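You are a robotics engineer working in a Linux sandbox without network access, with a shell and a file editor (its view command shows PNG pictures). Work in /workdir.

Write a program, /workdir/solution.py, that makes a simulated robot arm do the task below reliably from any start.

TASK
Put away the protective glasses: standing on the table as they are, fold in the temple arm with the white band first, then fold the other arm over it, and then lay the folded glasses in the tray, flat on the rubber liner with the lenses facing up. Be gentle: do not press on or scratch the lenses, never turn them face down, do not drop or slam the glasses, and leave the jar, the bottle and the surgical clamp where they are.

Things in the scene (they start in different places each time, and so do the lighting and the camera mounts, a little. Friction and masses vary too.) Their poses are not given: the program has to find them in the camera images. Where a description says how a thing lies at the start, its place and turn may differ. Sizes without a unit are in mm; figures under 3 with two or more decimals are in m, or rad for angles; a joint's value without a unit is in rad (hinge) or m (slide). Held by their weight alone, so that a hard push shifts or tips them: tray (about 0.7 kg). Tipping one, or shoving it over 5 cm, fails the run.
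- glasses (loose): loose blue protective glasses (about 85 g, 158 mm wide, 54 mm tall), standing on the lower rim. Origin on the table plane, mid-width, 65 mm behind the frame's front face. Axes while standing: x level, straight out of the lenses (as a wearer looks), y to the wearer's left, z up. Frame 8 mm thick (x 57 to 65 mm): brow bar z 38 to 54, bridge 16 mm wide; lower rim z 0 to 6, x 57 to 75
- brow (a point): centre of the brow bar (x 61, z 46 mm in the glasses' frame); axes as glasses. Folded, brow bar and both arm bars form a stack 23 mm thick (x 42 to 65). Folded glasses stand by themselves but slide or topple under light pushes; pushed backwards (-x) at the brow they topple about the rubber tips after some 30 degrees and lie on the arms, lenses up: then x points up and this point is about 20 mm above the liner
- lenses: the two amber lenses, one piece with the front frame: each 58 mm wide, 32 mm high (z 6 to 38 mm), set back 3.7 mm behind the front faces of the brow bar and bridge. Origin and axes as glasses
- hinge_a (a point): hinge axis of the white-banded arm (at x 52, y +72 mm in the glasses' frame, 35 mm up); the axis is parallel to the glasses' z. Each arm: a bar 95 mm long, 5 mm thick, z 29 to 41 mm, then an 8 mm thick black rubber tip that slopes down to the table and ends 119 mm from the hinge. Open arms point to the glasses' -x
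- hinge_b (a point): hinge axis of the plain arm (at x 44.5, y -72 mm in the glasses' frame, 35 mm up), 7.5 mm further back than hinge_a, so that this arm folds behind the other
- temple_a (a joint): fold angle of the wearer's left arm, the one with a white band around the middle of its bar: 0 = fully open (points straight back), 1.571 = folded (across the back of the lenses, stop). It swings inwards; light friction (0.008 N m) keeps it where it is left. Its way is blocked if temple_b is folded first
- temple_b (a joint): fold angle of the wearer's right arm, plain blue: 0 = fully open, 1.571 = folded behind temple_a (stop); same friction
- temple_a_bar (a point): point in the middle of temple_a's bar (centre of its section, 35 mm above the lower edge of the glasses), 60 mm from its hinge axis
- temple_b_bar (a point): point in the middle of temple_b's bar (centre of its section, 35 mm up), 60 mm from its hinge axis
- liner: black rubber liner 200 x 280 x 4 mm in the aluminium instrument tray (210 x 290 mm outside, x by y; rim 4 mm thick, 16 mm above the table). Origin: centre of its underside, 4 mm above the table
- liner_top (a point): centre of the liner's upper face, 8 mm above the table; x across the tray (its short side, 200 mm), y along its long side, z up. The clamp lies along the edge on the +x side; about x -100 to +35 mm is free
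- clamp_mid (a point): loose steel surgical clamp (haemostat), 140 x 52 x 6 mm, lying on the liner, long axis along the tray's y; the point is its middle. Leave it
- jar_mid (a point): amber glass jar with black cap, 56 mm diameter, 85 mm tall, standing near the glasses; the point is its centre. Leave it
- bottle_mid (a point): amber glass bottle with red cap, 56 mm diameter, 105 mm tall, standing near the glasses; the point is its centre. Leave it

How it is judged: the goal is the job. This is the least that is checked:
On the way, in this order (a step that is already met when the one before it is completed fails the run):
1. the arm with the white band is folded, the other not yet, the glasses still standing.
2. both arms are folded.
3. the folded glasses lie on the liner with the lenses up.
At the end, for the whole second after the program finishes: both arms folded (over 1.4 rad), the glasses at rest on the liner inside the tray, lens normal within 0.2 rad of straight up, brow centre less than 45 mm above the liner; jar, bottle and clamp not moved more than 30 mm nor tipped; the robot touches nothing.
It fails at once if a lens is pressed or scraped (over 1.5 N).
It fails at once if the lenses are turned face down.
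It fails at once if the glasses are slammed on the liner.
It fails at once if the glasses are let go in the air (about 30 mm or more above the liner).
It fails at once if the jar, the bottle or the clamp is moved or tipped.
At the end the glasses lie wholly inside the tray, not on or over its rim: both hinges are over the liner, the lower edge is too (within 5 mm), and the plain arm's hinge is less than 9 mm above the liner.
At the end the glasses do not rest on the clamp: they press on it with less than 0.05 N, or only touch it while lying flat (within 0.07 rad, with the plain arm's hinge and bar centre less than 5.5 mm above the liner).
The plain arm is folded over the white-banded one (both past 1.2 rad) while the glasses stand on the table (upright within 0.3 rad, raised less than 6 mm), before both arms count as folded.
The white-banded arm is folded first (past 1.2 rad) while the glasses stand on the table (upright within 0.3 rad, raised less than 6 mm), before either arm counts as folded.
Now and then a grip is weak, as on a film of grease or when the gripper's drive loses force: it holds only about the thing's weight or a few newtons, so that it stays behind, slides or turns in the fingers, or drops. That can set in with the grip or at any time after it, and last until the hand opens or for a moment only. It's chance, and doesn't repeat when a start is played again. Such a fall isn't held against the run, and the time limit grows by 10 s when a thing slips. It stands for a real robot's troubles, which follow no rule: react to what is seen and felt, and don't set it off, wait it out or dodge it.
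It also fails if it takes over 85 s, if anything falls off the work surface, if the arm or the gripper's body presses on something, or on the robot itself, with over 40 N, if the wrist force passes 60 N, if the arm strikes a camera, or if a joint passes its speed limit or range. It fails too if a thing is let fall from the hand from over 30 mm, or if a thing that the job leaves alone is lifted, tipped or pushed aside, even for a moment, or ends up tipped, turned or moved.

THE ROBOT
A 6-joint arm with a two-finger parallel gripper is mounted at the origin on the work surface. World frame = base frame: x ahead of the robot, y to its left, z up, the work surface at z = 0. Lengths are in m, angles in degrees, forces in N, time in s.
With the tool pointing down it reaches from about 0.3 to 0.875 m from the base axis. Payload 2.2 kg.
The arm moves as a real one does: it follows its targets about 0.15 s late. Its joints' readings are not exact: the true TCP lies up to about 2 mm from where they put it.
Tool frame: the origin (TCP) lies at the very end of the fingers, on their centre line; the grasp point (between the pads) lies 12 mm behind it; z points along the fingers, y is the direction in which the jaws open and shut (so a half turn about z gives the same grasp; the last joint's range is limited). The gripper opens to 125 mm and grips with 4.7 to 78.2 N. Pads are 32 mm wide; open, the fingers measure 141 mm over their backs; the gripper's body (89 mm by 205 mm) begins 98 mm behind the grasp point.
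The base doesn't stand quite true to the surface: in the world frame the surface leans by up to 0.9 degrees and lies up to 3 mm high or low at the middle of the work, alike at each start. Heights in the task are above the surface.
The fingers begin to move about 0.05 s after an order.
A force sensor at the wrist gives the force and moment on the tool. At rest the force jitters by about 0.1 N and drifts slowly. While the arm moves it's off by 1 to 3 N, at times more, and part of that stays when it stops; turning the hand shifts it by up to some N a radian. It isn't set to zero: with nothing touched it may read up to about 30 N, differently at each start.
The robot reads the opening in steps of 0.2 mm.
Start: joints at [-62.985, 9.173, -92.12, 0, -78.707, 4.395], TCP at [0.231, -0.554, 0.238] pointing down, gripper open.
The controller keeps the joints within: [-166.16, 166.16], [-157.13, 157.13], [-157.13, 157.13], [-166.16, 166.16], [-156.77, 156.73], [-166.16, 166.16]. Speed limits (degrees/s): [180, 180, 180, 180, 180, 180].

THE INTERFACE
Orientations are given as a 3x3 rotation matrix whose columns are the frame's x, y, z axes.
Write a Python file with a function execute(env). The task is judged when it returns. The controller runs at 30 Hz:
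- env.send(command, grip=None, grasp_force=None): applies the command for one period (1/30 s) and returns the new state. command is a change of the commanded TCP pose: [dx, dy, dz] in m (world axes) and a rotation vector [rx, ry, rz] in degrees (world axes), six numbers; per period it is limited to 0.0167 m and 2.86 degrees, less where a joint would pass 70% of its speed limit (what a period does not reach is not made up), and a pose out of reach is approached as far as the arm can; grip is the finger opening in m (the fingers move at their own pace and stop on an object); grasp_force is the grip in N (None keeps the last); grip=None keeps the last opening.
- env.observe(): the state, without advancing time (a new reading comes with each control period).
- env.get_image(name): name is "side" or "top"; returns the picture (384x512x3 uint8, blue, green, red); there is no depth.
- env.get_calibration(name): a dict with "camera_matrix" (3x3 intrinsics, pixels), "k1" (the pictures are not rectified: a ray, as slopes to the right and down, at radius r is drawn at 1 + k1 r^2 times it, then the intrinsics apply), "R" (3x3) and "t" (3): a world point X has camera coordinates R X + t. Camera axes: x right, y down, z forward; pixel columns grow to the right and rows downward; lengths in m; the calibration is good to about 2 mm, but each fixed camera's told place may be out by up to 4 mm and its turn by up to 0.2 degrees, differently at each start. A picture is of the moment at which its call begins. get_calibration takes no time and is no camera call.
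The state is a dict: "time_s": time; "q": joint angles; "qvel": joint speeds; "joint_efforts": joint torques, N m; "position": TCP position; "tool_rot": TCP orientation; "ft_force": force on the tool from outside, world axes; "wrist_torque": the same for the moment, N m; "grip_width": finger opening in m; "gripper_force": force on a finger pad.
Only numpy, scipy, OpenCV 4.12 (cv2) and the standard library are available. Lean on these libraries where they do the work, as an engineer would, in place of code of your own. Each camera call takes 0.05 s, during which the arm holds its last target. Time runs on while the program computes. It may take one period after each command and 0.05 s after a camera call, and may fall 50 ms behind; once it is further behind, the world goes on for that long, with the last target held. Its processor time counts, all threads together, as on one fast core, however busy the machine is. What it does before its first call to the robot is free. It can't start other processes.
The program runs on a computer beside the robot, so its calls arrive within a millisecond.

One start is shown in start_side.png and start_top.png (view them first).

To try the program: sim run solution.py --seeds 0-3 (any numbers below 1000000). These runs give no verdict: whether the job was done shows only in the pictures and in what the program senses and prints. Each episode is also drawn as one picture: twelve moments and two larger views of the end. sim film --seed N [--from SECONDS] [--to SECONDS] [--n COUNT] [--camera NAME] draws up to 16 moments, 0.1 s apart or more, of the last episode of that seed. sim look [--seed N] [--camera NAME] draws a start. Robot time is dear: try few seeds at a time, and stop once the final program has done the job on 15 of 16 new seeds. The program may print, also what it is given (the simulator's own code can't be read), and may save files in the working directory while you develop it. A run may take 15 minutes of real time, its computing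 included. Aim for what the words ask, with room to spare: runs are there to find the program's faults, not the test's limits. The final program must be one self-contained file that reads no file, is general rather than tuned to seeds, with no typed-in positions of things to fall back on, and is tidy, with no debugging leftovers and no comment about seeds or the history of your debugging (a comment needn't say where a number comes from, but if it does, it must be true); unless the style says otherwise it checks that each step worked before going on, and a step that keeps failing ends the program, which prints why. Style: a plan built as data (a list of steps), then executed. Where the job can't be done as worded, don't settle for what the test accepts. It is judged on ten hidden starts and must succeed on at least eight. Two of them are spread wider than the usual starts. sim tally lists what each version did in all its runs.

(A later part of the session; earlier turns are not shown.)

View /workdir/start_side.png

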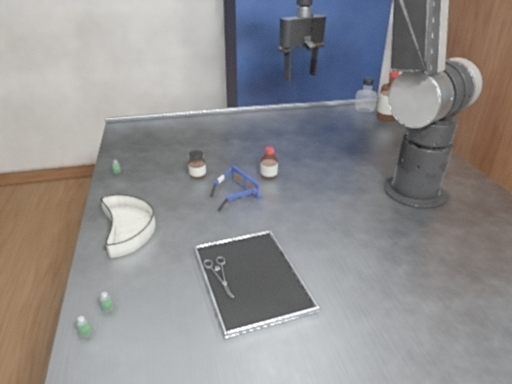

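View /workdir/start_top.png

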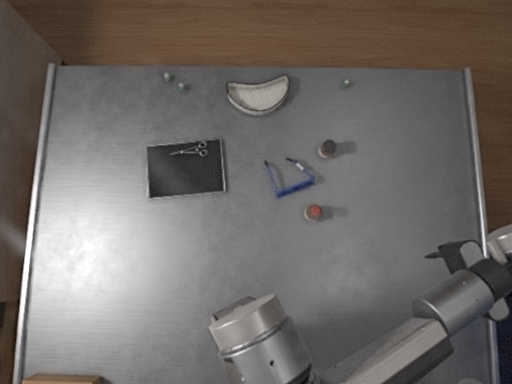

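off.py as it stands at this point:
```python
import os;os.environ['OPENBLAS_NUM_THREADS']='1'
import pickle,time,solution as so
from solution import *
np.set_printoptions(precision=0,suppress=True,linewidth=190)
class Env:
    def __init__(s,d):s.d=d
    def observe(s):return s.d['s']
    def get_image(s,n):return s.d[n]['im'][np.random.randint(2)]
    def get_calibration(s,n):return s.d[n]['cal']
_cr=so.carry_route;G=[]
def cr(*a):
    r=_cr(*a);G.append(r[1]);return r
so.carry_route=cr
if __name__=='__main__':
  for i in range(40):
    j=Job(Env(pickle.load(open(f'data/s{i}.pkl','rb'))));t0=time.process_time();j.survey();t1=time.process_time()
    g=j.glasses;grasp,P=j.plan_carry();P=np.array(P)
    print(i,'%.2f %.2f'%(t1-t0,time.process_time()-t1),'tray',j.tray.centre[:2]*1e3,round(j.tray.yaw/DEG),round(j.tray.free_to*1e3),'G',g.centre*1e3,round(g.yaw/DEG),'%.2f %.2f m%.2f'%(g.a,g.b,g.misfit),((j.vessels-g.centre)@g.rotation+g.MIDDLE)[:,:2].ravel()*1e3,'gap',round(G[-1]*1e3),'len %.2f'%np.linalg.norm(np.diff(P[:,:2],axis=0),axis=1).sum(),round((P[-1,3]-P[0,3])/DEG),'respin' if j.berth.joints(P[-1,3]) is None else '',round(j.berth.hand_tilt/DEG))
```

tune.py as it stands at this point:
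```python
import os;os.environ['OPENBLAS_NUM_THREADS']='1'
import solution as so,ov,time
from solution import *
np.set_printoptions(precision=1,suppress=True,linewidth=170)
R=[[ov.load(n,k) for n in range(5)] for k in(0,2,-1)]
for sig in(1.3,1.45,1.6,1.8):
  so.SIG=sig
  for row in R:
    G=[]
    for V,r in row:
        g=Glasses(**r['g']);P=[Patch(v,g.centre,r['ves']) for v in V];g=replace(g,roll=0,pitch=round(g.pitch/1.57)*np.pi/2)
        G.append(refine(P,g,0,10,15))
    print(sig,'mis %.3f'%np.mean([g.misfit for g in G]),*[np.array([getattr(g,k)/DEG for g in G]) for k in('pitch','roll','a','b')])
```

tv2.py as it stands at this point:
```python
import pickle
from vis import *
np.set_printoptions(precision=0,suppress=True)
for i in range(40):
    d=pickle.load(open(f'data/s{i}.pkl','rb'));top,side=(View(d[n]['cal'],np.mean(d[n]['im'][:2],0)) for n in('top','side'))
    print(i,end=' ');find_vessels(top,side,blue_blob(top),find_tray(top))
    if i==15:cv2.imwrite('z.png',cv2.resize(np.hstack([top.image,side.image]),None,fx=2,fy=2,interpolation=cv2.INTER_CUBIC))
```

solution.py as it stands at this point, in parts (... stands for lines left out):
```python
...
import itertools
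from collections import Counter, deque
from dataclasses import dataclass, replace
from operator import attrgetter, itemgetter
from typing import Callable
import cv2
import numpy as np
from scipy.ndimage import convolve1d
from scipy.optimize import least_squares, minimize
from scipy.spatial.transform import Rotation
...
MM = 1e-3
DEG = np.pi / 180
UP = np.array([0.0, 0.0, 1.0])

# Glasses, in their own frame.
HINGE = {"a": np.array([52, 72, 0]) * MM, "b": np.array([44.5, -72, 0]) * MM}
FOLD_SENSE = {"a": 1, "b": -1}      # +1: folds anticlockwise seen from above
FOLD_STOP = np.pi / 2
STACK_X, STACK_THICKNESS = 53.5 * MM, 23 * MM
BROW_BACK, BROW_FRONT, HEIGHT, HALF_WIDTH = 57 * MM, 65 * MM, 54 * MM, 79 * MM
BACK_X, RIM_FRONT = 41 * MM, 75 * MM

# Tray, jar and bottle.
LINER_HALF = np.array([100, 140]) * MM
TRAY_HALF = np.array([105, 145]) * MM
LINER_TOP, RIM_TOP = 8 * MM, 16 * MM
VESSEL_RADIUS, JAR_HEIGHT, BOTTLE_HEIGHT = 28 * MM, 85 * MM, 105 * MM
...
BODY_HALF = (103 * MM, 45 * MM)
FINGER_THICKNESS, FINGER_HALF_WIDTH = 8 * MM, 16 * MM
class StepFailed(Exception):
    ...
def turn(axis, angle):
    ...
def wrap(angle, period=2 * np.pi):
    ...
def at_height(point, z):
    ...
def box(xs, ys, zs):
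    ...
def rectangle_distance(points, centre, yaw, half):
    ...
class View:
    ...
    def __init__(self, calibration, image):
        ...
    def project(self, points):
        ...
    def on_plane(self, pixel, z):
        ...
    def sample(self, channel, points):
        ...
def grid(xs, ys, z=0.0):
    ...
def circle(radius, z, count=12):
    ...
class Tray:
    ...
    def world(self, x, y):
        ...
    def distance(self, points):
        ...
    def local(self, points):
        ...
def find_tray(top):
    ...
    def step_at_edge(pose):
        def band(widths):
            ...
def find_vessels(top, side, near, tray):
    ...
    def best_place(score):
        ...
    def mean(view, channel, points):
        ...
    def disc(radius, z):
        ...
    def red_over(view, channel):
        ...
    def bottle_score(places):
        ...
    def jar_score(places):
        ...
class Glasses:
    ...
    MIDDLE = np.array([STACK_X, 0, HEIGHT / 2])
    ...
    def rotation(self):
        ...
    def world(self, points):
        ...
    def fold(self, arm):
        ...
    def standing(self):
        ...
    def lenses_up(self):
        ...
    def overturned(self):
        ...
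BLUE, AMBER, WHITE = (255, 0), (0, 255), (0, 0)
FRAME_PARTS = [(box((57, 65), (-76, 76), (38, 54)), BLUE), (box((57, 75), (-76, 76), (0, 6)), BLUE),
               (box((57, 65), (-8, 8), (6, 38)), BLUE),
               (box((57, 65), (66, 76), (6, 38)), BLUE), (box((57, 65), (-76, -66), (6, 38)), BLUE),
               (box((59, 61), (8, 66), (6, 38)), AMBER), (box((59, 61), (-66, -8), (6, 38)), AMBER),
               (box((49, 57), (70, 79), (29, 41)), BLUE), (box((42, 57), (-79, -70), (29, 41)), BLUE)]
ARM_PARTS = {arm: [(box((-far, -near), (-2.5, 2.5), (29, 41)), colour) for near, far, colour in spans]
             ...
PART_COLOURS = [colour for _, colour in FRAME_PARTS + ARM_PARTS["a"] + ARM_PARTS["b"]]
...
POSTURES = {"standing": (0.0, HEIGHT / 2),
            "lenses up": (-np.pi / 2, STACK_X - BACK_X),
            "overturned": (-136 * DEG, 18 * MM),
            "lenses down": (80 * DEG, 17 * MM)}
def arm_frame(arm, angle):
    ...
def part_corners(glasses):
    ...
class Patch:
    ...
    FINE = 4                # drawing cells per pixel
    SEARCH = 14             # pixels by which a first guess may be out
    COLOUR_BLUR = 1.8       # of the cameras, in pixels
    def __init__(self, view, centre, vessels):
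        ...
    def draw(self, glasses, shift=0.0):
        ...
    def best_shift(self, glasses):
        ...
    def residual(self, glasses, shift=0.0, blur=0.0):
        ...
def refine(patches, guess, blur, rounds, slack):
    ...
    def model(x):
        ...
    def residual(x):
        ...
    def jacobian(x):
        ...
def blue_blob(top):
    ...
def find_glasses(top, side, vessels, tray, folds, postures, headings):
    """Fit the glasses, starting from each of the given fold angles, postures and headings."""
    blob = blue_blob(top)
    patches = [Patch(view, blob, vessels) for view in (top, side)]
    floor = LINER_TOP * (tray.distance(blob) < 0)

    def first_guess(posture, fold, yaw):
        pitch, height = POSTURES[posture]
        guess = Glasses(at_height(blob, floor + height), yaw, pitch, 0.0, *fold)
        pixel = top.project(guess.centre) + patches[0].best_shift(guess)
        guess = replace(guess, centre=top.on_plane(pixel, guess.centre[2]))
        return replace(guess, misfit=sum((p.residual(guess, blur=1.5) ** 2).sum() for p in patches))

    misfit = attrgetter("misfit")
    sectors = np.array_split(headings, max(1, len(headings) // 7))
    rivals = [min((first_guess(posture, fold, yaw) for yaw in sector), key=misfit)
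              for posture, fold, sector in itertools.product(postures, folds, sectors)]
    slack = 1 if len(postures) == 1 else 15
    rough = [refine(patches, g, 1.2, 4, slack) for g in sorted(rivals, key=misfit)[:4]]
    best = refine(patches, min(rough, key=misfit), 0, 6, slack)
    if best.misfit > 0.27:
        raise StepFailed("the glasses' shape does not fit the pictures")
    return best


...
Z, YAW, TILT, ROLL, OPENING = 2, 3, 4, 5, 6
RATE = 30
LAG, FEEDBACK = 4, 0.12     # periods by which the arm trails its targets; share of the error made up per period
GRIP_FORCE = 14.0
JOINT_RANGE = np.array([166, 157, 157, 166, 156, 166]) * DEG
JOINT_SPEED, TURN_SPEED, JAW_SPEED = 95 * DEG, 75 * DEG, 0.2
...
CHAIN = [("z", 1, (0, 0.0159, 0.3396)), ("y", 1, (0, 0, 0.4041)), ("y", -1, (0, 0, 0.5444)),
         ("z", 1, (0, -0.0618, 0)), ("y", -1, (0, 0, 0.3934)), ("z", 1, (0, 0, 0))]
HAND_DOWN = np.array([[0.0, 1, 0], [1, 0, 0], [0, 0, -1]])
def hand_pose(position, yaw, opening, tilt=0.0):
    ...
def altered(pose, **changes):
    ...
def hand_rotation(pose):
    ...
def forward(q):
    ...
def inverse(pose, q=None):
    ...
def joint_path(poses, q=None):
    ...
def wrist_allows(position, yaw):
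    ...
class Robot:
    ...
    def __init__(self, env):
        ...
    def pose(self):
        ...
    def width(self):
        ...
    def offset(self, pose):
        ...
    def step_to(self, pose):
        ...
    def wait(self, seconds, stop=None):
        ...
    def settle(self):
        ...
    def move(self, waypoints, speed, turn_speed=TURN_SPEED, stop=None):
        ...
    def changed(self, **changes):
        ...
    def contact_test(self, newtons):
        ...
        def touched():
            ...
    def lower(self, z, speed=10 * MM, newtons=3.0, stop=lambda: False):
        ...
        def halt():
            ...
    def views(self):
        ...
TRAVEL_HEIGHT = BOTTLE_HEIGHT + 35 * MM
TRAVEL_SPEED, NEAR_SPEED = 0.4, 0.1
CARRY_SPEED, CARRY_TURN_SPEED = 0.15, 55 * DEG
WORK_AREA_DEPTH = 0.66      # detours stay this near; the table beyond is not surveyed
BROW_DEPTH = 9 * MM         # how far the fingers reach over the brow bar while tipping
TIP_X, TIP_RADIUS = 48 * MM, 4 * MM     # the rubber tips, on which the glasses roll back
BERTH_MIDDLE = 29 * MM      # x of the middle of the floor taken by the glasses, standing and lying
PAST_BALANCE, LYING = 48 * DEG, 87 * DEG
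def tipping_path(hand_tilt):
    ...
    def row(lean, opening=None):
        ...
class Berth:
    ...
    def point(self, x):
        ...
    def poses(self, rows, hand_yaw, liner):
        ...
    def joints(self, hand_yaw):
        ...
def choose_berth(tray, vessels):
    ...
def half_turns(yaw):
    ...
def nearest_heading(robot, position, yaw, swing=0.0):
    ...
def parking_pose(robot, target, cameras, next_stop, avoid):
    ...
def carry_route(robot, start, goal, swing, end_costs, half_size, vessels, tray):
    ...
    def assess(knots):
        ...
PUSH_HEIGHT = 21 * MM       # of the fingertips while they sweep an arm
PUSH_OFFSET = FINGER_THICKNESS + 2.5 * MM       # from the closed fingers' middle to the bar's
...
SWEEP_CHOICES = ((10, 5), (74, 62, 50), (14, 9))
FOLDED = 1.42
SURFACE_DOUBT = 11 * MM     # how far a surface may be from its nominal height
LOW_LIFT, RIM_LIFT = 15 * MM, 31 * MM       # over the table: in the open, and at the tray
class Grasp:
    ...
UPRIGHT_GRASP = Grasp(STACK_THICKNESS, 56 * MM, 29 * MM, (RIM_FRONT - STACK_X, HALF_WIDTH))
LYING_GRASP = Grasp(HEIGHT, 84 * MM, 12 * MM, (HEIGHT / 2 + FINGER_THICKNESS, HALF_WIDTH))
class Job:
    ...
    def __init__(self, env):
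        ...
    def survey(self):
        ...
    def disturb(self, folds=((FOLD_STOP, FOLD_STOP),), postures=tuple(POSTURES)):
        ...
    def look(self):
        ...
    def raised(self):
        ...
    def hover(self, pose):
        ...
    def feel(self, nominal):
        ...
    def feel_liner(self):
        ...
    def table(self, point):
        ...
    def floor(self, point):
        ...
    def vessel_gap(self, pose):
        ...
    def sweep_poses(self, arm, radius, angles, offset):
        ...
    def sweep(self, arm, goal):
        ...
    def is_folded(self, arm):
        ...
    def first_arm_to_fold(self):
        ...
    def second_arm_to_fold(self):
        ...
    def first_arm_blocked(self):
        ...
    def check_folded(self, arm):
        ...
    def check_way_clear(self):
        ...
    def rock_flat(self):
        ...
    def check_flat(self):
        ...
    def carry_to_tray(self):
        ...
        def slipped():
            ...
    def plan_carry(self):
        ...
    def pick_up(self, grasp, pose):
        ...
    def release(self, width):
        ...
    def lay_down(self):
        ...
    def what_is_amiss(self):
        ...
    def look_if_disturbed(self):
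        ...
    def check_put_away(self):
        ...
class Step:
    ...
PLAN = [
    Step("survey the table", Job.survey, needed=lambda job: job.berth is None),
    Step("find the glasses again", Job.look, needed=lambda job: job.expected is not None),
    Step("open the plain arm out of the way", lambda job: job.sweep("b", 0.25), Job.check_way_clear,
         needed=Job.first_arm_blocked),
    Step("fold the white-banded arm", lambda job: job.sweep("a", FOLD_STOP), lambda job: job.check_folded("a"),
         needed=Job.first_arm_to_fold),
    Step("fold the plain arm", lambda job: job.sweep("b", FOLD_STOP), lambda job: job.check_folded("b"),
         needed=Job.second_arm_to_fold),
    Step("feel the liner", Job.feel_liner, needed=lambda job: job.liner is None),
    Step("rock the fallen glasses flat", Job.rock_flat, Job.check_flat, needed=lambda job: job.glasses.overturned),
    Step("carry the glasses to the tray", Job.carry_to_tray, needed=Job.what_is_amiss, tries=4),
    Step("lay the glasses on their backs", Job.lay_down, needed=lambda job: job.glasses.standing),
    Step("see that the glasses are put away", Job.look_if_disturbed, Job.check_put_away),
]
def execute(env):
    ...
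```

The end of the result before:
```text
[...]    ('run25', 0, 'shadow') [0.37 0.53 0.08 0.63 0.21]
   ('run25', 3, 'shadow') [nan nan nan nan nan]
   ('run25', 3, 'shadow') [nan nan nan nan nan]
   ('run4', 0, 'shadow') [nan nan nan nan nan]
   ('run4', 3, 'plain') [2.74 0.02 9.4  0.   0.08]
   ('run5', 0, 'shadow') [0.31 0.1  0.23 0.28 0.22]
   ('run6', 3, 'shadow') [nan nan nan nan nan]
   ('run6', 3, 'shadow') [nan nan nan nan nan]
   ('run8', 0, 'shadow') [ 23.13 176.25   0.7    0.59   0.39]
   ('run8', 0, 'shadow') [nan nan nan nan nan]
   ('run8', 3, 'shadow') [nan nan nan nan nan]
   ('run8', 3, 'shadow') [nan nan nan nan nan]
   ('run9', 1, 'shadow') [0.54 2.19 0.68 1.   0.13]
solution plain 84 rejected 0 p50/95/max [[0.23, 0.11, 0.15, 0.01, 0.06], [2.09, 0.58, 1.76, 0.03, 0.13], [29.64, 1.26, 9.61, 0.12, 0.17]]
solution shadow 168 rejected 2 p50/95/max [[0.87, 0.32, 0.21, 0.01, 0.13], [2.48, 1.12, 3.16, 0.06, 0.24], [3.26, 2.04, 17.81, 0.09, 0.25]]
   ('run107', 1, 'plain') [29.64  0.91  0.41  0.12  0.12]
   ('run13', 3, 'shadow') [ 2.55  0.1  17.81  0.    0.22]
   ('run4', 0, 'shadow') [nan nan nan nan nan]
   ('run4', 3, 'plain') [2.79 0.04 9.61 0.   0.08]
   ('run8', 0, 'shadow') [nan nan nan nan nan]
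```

```bash
cd /workdir; sed -i 's/best.misfit > 0.27/best.misfit > 0.32/' src/b_vision.py; cat src/[a-e]_*.py > solution.py; cat > sh2.py <<'E'
import os;os.environ['OPENBLAS_NUM_THREADS']='1'
import pickle,copy
from off import *
from multiprocessing import Pool
def job(i):
    d=pickle.load(open(f'data/s{i}.pkl','rb'));j=Job(Env(d));j.survey();rng=np.random.default_rng(i);o=[]
    for at in(j.tray.centre,j.vessels[0],j.glasses.centre):
        e=copy.deepcopy(d);th=rng.uniform(0,6.28);n=np.array([np.cos(th),np.sin(th),0]);dd=rng.uniform(-.04,.04)
        for c in('top','side'):
            v=View(d[c]['cal'],d[c]['im'][0]);u,w=np.meshgrid(np.arange(512),np.arange(384));D=np.dstack([(u-v.K[0,2])/v.K[0,0],(w-v.K[1,2])/v.K[0,0],np.ones(u.shape)])@v.R
            P=v.position+D*((.03-v.position[2])/D[...,2:]);s=(P-at)@n-dd;m=1-.4/(1+np.exp(np.clip((abs(s-.06)-.06)/.004,-30,30)));e[c]['im']=[x*m[...,None] for x in d[c]['im']]
        k=Job(Env(e))
        try:k.survey();o.append([np.linalg.norm(k.tray.centre-j.tray.centre)*1e3,abs(wrap(k.tray.yaw-j.tray.yaw))/DEG,k.tray.free_to*1e3,np.linalg.norm(k.vessels-j.vessels,axis=1).max()*1e3,np.linalg.norm(k.glasses.centre-j.glasses.centre)*1e3,100*max(abs(k.glasses.a-j.glasses.a),abs(k.glasses.b-j.glasses.b))])
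        except StepFailed as x:print(i,x)
    return o
if __name__=='__main__':
    E=np.array(sum(Pool(4).map(job,range(40)),[]));print(len(E),np.percentile(E,[0,50,95,100],axis=0));print(E[(E[:,0]>5)|(E[:,2]<28)|(E[:,3]>9)])
E
python3 sh2.py
```

```text
120 [[ 0.  0. 34.  0.  0.  0.]
 [ 0.  0. 35.  2.  0.  1.]
 [ 0.  0. 35.  8.  2.  4.]
 [ 0.  0. 35. 17.  2.  7.]]
[[ 0.  0. 35.  9.  0.  1.]
 [ 0.  0. 35. 17.  1.  2.]
 [ 0.  0. 35. 11.  0.  1.]
 [ 0.  0. 35. 14.  2.  1.]]
```

```bash
cd /workdir; sim run solution.py --seeds 200-207 > f2.log; grep -v -E "done:|printed|drawn" f2.log
```

```text
seed 200: ran (50.59 s, 1.69 s of it while the program computed)
  peaks (forces smoothed over 0.04 s; joint_speed as a share of its limit): {'wrist_N': 5.74, 'joint_speed': 0.48}
             the arms are at 1.58 and 0.27 rad
             the arms are at 1.60 and 1.56 rad
             the lenses face 0.05 rad from straight up
seed 201: ran (52.84 s, 1.81 s of it while the program computed)
  peaks (forces smoothed over 0.04 s; joint_speed as a share of its limit): {'wrist_N': 6.6, 'joint_speed': 0.43}
             the arms are at 1.57 and 0.05 rad
             the arms are at 1.57 and 1.59 rad
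             the lenses face 0.04 rad from straight up
seed 202: ran (50.36 s, 1.69 s of it while the program computed)
  peaks (forces smoothed over 0.04 s; joint_speed as a share of its limit): {'wrist_N': 9.01, 'joint_speed': 0.54}
             the arms are at 1.58 and 0.25 rad
             the arms are at 1.58 and 1.57 rad
             the lenses face 0.09 rad from straight up
seed 203: ran (49.68 s, 1.68 s of it while the program computed)
  peaks (forces smoothed over 0.04 s; joint_speed as a share of its limit): {'wrist_N': 7.43, 'joint_speed': 0.55}
             the arms are at 1.60 and 0.23 rad
             the arms are at 1.64 and 1.55 rad
             the lenses face 0.02 rad from straight up
seed 204: ran (52.25 s, 1.62 s of it while the program computed)
  peaks (forces smoothed over 0.04 s; joint_speed as a share of its limit): {'wrist_N': 5.49, 'joint_speed': 0.55}
             the arms are at 1.65 and 0.23 rad
             the arms are at 1.64 and 1.59 rad
             the lenses face 0.05 rad from straight up
seed 205: ran (54.13 s, 1.62 s of it while the program computed)
  peaks (forces smoothed over 0.04 s; joint_speed as a share of its limit): {'wrist_N': 6.07, 'joint_speed': 0.5}
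             the arms are at 1.60 and 0.18 rad
             the arms are at 1.63 and 1.57 rad
             the lenses face 0.01 rad from straight up
seed 206: ran (49.33 s, 1.49 s of it while the program computed)
  peaks (forces smoothed over 0.04 s; joint_speed as a share of its limit): {'wrist_N': 6.93, 'joint_speed': 0.52}
             the arms are at 1.65 and 0.04 rad
             the arms are at 1.65 and 1.60 rad
             the lenses face 0.01 rad from straight up
seed 207: ran (52.77 s, 1.8 s of it while the program computed)
  peaks (forces smoothed over 0.04 s; joint_speed as a share of its limit): {'wrist_N': 7.05, 'joint_speed': 0.49}
             the arms are at 1.58 and 0.16 rad
             the arms are at 1.58 and 1.58 rad
             the lenses face 0.06 rad from straight up
8 run
```

```bash
cd /workdir; sim run solution.py --seeds 208-215 > f3.log; grep -v -E "done:|printed|drawn" f3.log; sim tally solution.py; python3 - <<'E'
import cv2,re,numpy as np
F=re.findall(r'picture: (\S+)',open('f2.log').read()+open('f3.log').read());O=[]
for f in F:
    a=cv2.imread(f);t=a[675:,:600][70:330,90:520].copy();cv2.putText(t,f[-7:-4],(5,20),0,.7,(0,255,255),2);O.append(cv2.resize(t,None,fx=1.15,fy=1.15))
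cv2.imwrite('z.png',np.vstack([np.hstack(O[i:i+4]) for i in range(0,16,4)]))
O=[]
for f in F:
    a=cv2.imread(f);s=a[:225,:300][60:200,40:240];e=a[450:675,900:][60:200,40:240];O.append(cv2.resize(np.hstack([s,cv2.absdiff(s,e)*2]),None,fx=1.25,fy=1.25))
cv2.imwrite('z2.png',np.vstack([np.hstack(O[i:i+4]) for i in range(0,16,4)]))
E
```

View /workdir/z.png

View /workdir/z2.png

```text
seed 208: ran (48.96 s, 1.62 s of it while the program computed)
  peaks (forces smoothed over 0.04 s; joint_speed as a share of its limit): {'wrist_N': 7.13, 'joint_speed': 0.55}
             the arms are at 1.64 and 0.22 rad
             the arms are at 1.64 and 1.56 rad
             the lenses face 0.04 rad from straight up
seed 209: ran (49.39 s, 1.49 s of it while the program computed)
  peaks (forces smoothed over 0.04 s; joint_speed as a share of its limit): {'wrist_N': 4.87, 'joint_speed': 0.5}
             the arms are at 1.56 and 0.06 rad
             the arms are at 1.65 and 1.56 rad
             the lenses face 0.03 rad from straight up
seed 210: ran (50.66 s, 1.43 s of it while the program computed)
  peaks (forces smoothed over 0.04 s; joint_speed as a share of its limit): {'wrist_N': 8.88, 'joint_speed': 0.54}
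             the arms are at 1.57 and 0.02 rad
             the arms are at 1.57 and 1.53 rad
             the lenses face 0.04 rad from straight up
seed 211: ran (52.76 s, 1.66 s of it while the program computed)
  peaks (forces smoothed over 0.04 s; joint_speed as a share of its limit): {'wrist_N': 6.03, 'joint_speed': 0.52}
             the arms are at 1.64 and 0.17 rad
             the arms are at 1.63 and 1.57 rad
             the lenses face 0.02 rad from straight up
seed 212: ran (49.16 s, 1.39 s of it while the program computed)
  peaks (forces smoothed over 0.04 s; joint_speed as a share of its limit): {'wrist_N': 7.96, 'joint_speed': 0.48}
             the arms are at 1.62 and 0.16 rad
             the arms are at 1.62 and 1.59 rad
             the lenses face 0.04 rad from straight up
seed 213: ran (51.84 s, 1.41 s of it while the program computed)
  peaks (forces smoothed over 0.04 s; joint_speed as a share of its limit): {'wrist_N': 8.18, 'joint_speed': 0.51}
             the arms are at 1.57 and 0.09 rad
             the arms are at 1.59 and 1.55 rad
             the lenses face 0.03 rad from straight up
seed 214: ran (51.85 s, 1.55 s of it while the program computed)
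  peaks (forces smoothed over 0.04 s; joint_speed as a share of its limit): {'wrist_N': 6.2, 'joint_speed': 0.5}
             the arms are at 1.57 and 0.27 rad
             the arms are at 1.60 and 1.58 rad
             the lenses face 0.05 rad from straight up
seed 215: ran (50.35 s, 1.55 s of it while the program computed)
  peaks (forces smoothed over 0.04 s; joint_speed as a share of its limit): {'wrist_N': 6.72, 'joint_speed': 0.44}
             the arms are at 1.60 and 0.15 rad
             the arms are at 1.62 and 1.55 rad
             the lenses face 0.02 rad from straight up
8 run
versions 1-8: 56 runs
version 9, dev.py: 1 runs, on seeds 10; peak wrist force 4 N, highest fall 2 mm, largest shift of a thing to be left alone 0 mm
version 10, dev.py: 1 runs, on seeds 19; peak wrist force 10 N, highest fall 0 mm, largest shift of a thing to be left alone 0 mm
version 11, dev.py: 1 runs, on seeds 10; peak wrist force 4 N, highest fall 6 mm, largest shift of a thing to be left alone 0 mm
version 12, dev.py: 1 runs, on seeds 14; peak wrist force 6 N, highest fall 3 mm, largest shift of a thing to be left alone 0 mm
version 13, dev.py: 2 runs, on seeds 16-17; peak wrist force 12 N, highest fall 8 mm, largest shift of a thing to be left alone 0 mm
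version 14, dev.py: 1 runs, on seeds 10; peak wrist force 4 N, highest fall 7 mm, largest shift of a thing to be left alone 0 mm
version 15, dev.py: 2 runs, on seeds 16-17; peak wrist force 8 N, highest fall 9 mm, largest shift of a thing to be left alone 2 mm
version 16, dev.py: 1 runs, on seeds 25; peak wrist force 7 N, highest fall 0 mm, largest shift of a thing to be left alone 0 mm
version 17, dev.py: 1 runs, on seeds 16; peak wrist force 4 N, highest fall 0 mm, largest shift of a thing to be left alone 0 mm
version 18, solution.py: 8 runs, on seeds 100-107; peak wrist force 8 N, highest fall 0 mm, largest shift of a thing to be left alone 0 mm
version 19, dev.py: 1 runs, on seeds 107; peak wrist force 8 N, highest fall 0 mm, largest shift of a thing to be left alone 0 mm
version 20, solution.py as it stands: 16 runs, on seeds 200-215; peak wrist force 9 N, highest fall 0 mm, largest shift of a thing to be left alone 0 mm
```

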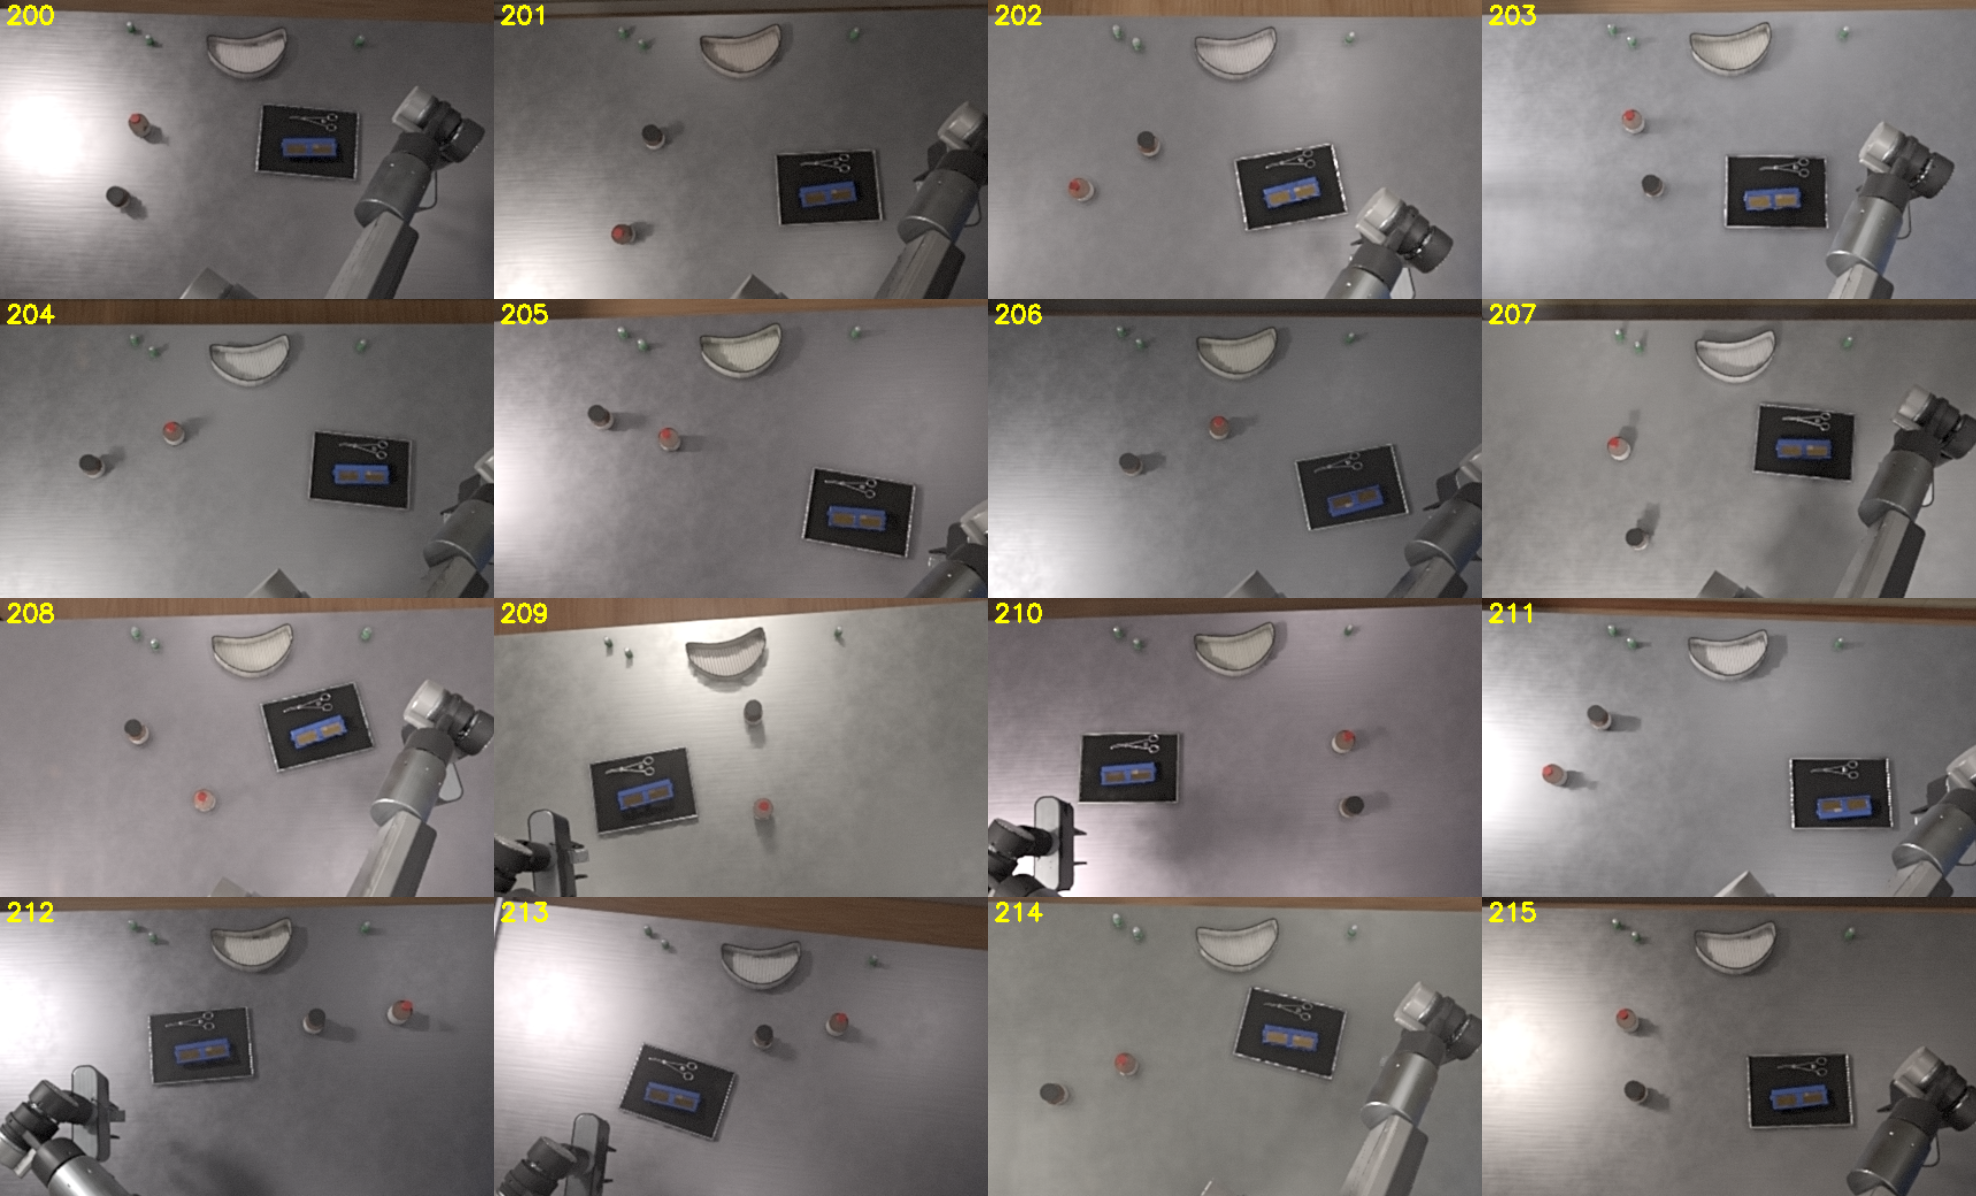

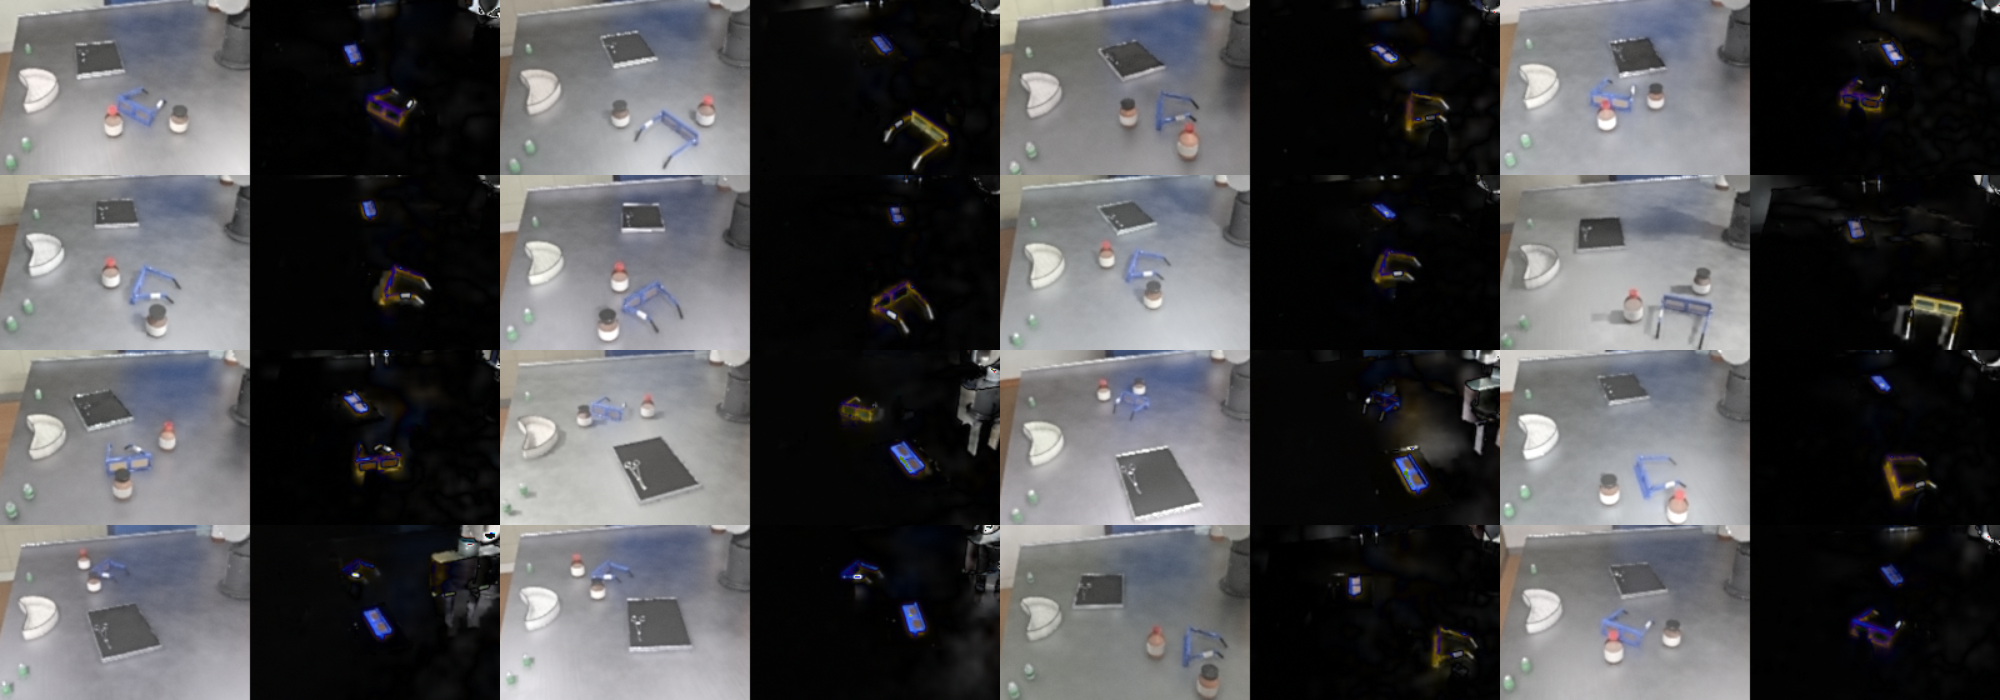

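```bash
cd /workdir; python3 - <<'E'
import re,ast
s=open('solution.py').read();t=ast.parse(s)
names={n.id for n in ast.walk(t) if isinstance(n,ast.Name) and isinstance(n.ctx,ast.Store)}|{n.name for n in ast.walk(t) if isinstance(n,(ast.FunctionDef,ast.ClassDef,ast.alias))}
print([n for n in names if len(re.findall(r'\b'+re.escape(n)+r'\b',s))<2])
E
grep -n -i -E "seed|debug|pickle|open\(|/workdir" solution.py; sim tally | head -12; grep -c failed f2.log f3.log
```

```text
['execute', 'numpy', 'BROW_FRONT']
versions 1-8: 56 runs
version 9, dev.py: 1 runs, on seeds 10; peak wrist force 4 N, highest fall 2 mm, largest shift of a thing to be left alone 0 mm
version 10, dev.py: 1 runs, on seeds 19; peak wrist force 10 N, highest fall 0 mm, largest shift of a thing to be left alone 0 mm
version 11, dev.py: 1 runs, on seeds 10; peak wrist force 4 N, highest fall 6 mm, largest shift of a thing to be left alone 0 mm
version 12, dev.py: 1 runs, on seeds 14; peak wrist force 6 N, highest fall 3 mm, largest shift of a thing to be left alone 0 mm
version 13, dev.py: 2 runs, on seeds 16-17; peak wrist force 12 N, highest fall 8 mm, largest shift of a thing to be left alone 0 mm
version 14, dev.py: 1 runs, on seeds 10; peak wrist force 4 N, highest fall 7 mm, largest shift of a thing to be left alone 0 mm
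version 15, dev.py: 2 runs, on seeds 16-17; peak wrist force 8 N, highest fall 9 mm, largest shift of a thing to be left alone 2 mm
version 16, dev.py: 1 runs, on seeds 25; peak wrist force 7 N, highest fall 0 mm, largest shift of a thing to be left alone 0 mm
version 17, dev.py: 1 runs, on seeds 16; peak wrist force 4 N, highest fall 0 mm, largest shift of a thing to be left alone 0 mm
version 18, solution.py: 8 runs, on seeds 100-107; peak wrist force 8 N, highest fall 0 mm, largest shift of a thing to be left alone 0 mm
version 19, dev.py: 1 runs, on seeds 107; peak wrist force 8 N, highest fall 0 mm, largest shift of a thing to be left alone 0 mm
f2.log:0
f3.log:0
```

```bash
cd /workdir; sed -i 's/^BROW_BACK, BROW_FRONT, HEIGHT, HALF_WIDTH = 57 \* MM, 65 \* MM,/BROW_BACK, HEIGHT, HALF_WIDTH = 57 * MM,/' solution.py src/a_head.py; grep -n "^BROW_BACK" solution.py; sim run solution.py --seeds 216; sim tally | tail -1
```

```text
32:BROW_BACK, HEIGHT, HALF_WIDTH = 57 * MM, 54 * MM, 79 * MM
seed 216: ran (49.73 s, 1.57 s of it while the program computed)
  peaks (forces smoothed over 0.04 s; joint_speed as a share of its limit): {'wrist_N': 7.89, 'joint_speed': 0.55}
  printed:
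      0.8 s  done: survey the table
             the arms are at 1.64 and 0.05 rad
     12.9 s  done: fold the white-banded arm
             the arms are at 1.64 and 1.65 rad
     22.3 s  done: fold the plain arm
     25.1 s  done: feel the liner
     38.3 s  done: carry the glasses to the tray
     46.5 s  done: lay the glasses on their backs
             the lenses face 0.10 rad from straight up
     48.4 s  done: see that the glasses are put away
seed 216 drawn, picture: /workdir/pics/film_93_216.png
1 run
version 21, solution.py as it stands: 1 runs, on seeds 216; peak wrist force 8 N, highest fall 0 mm, largest shift of a thing to be left alone 0 mm
```

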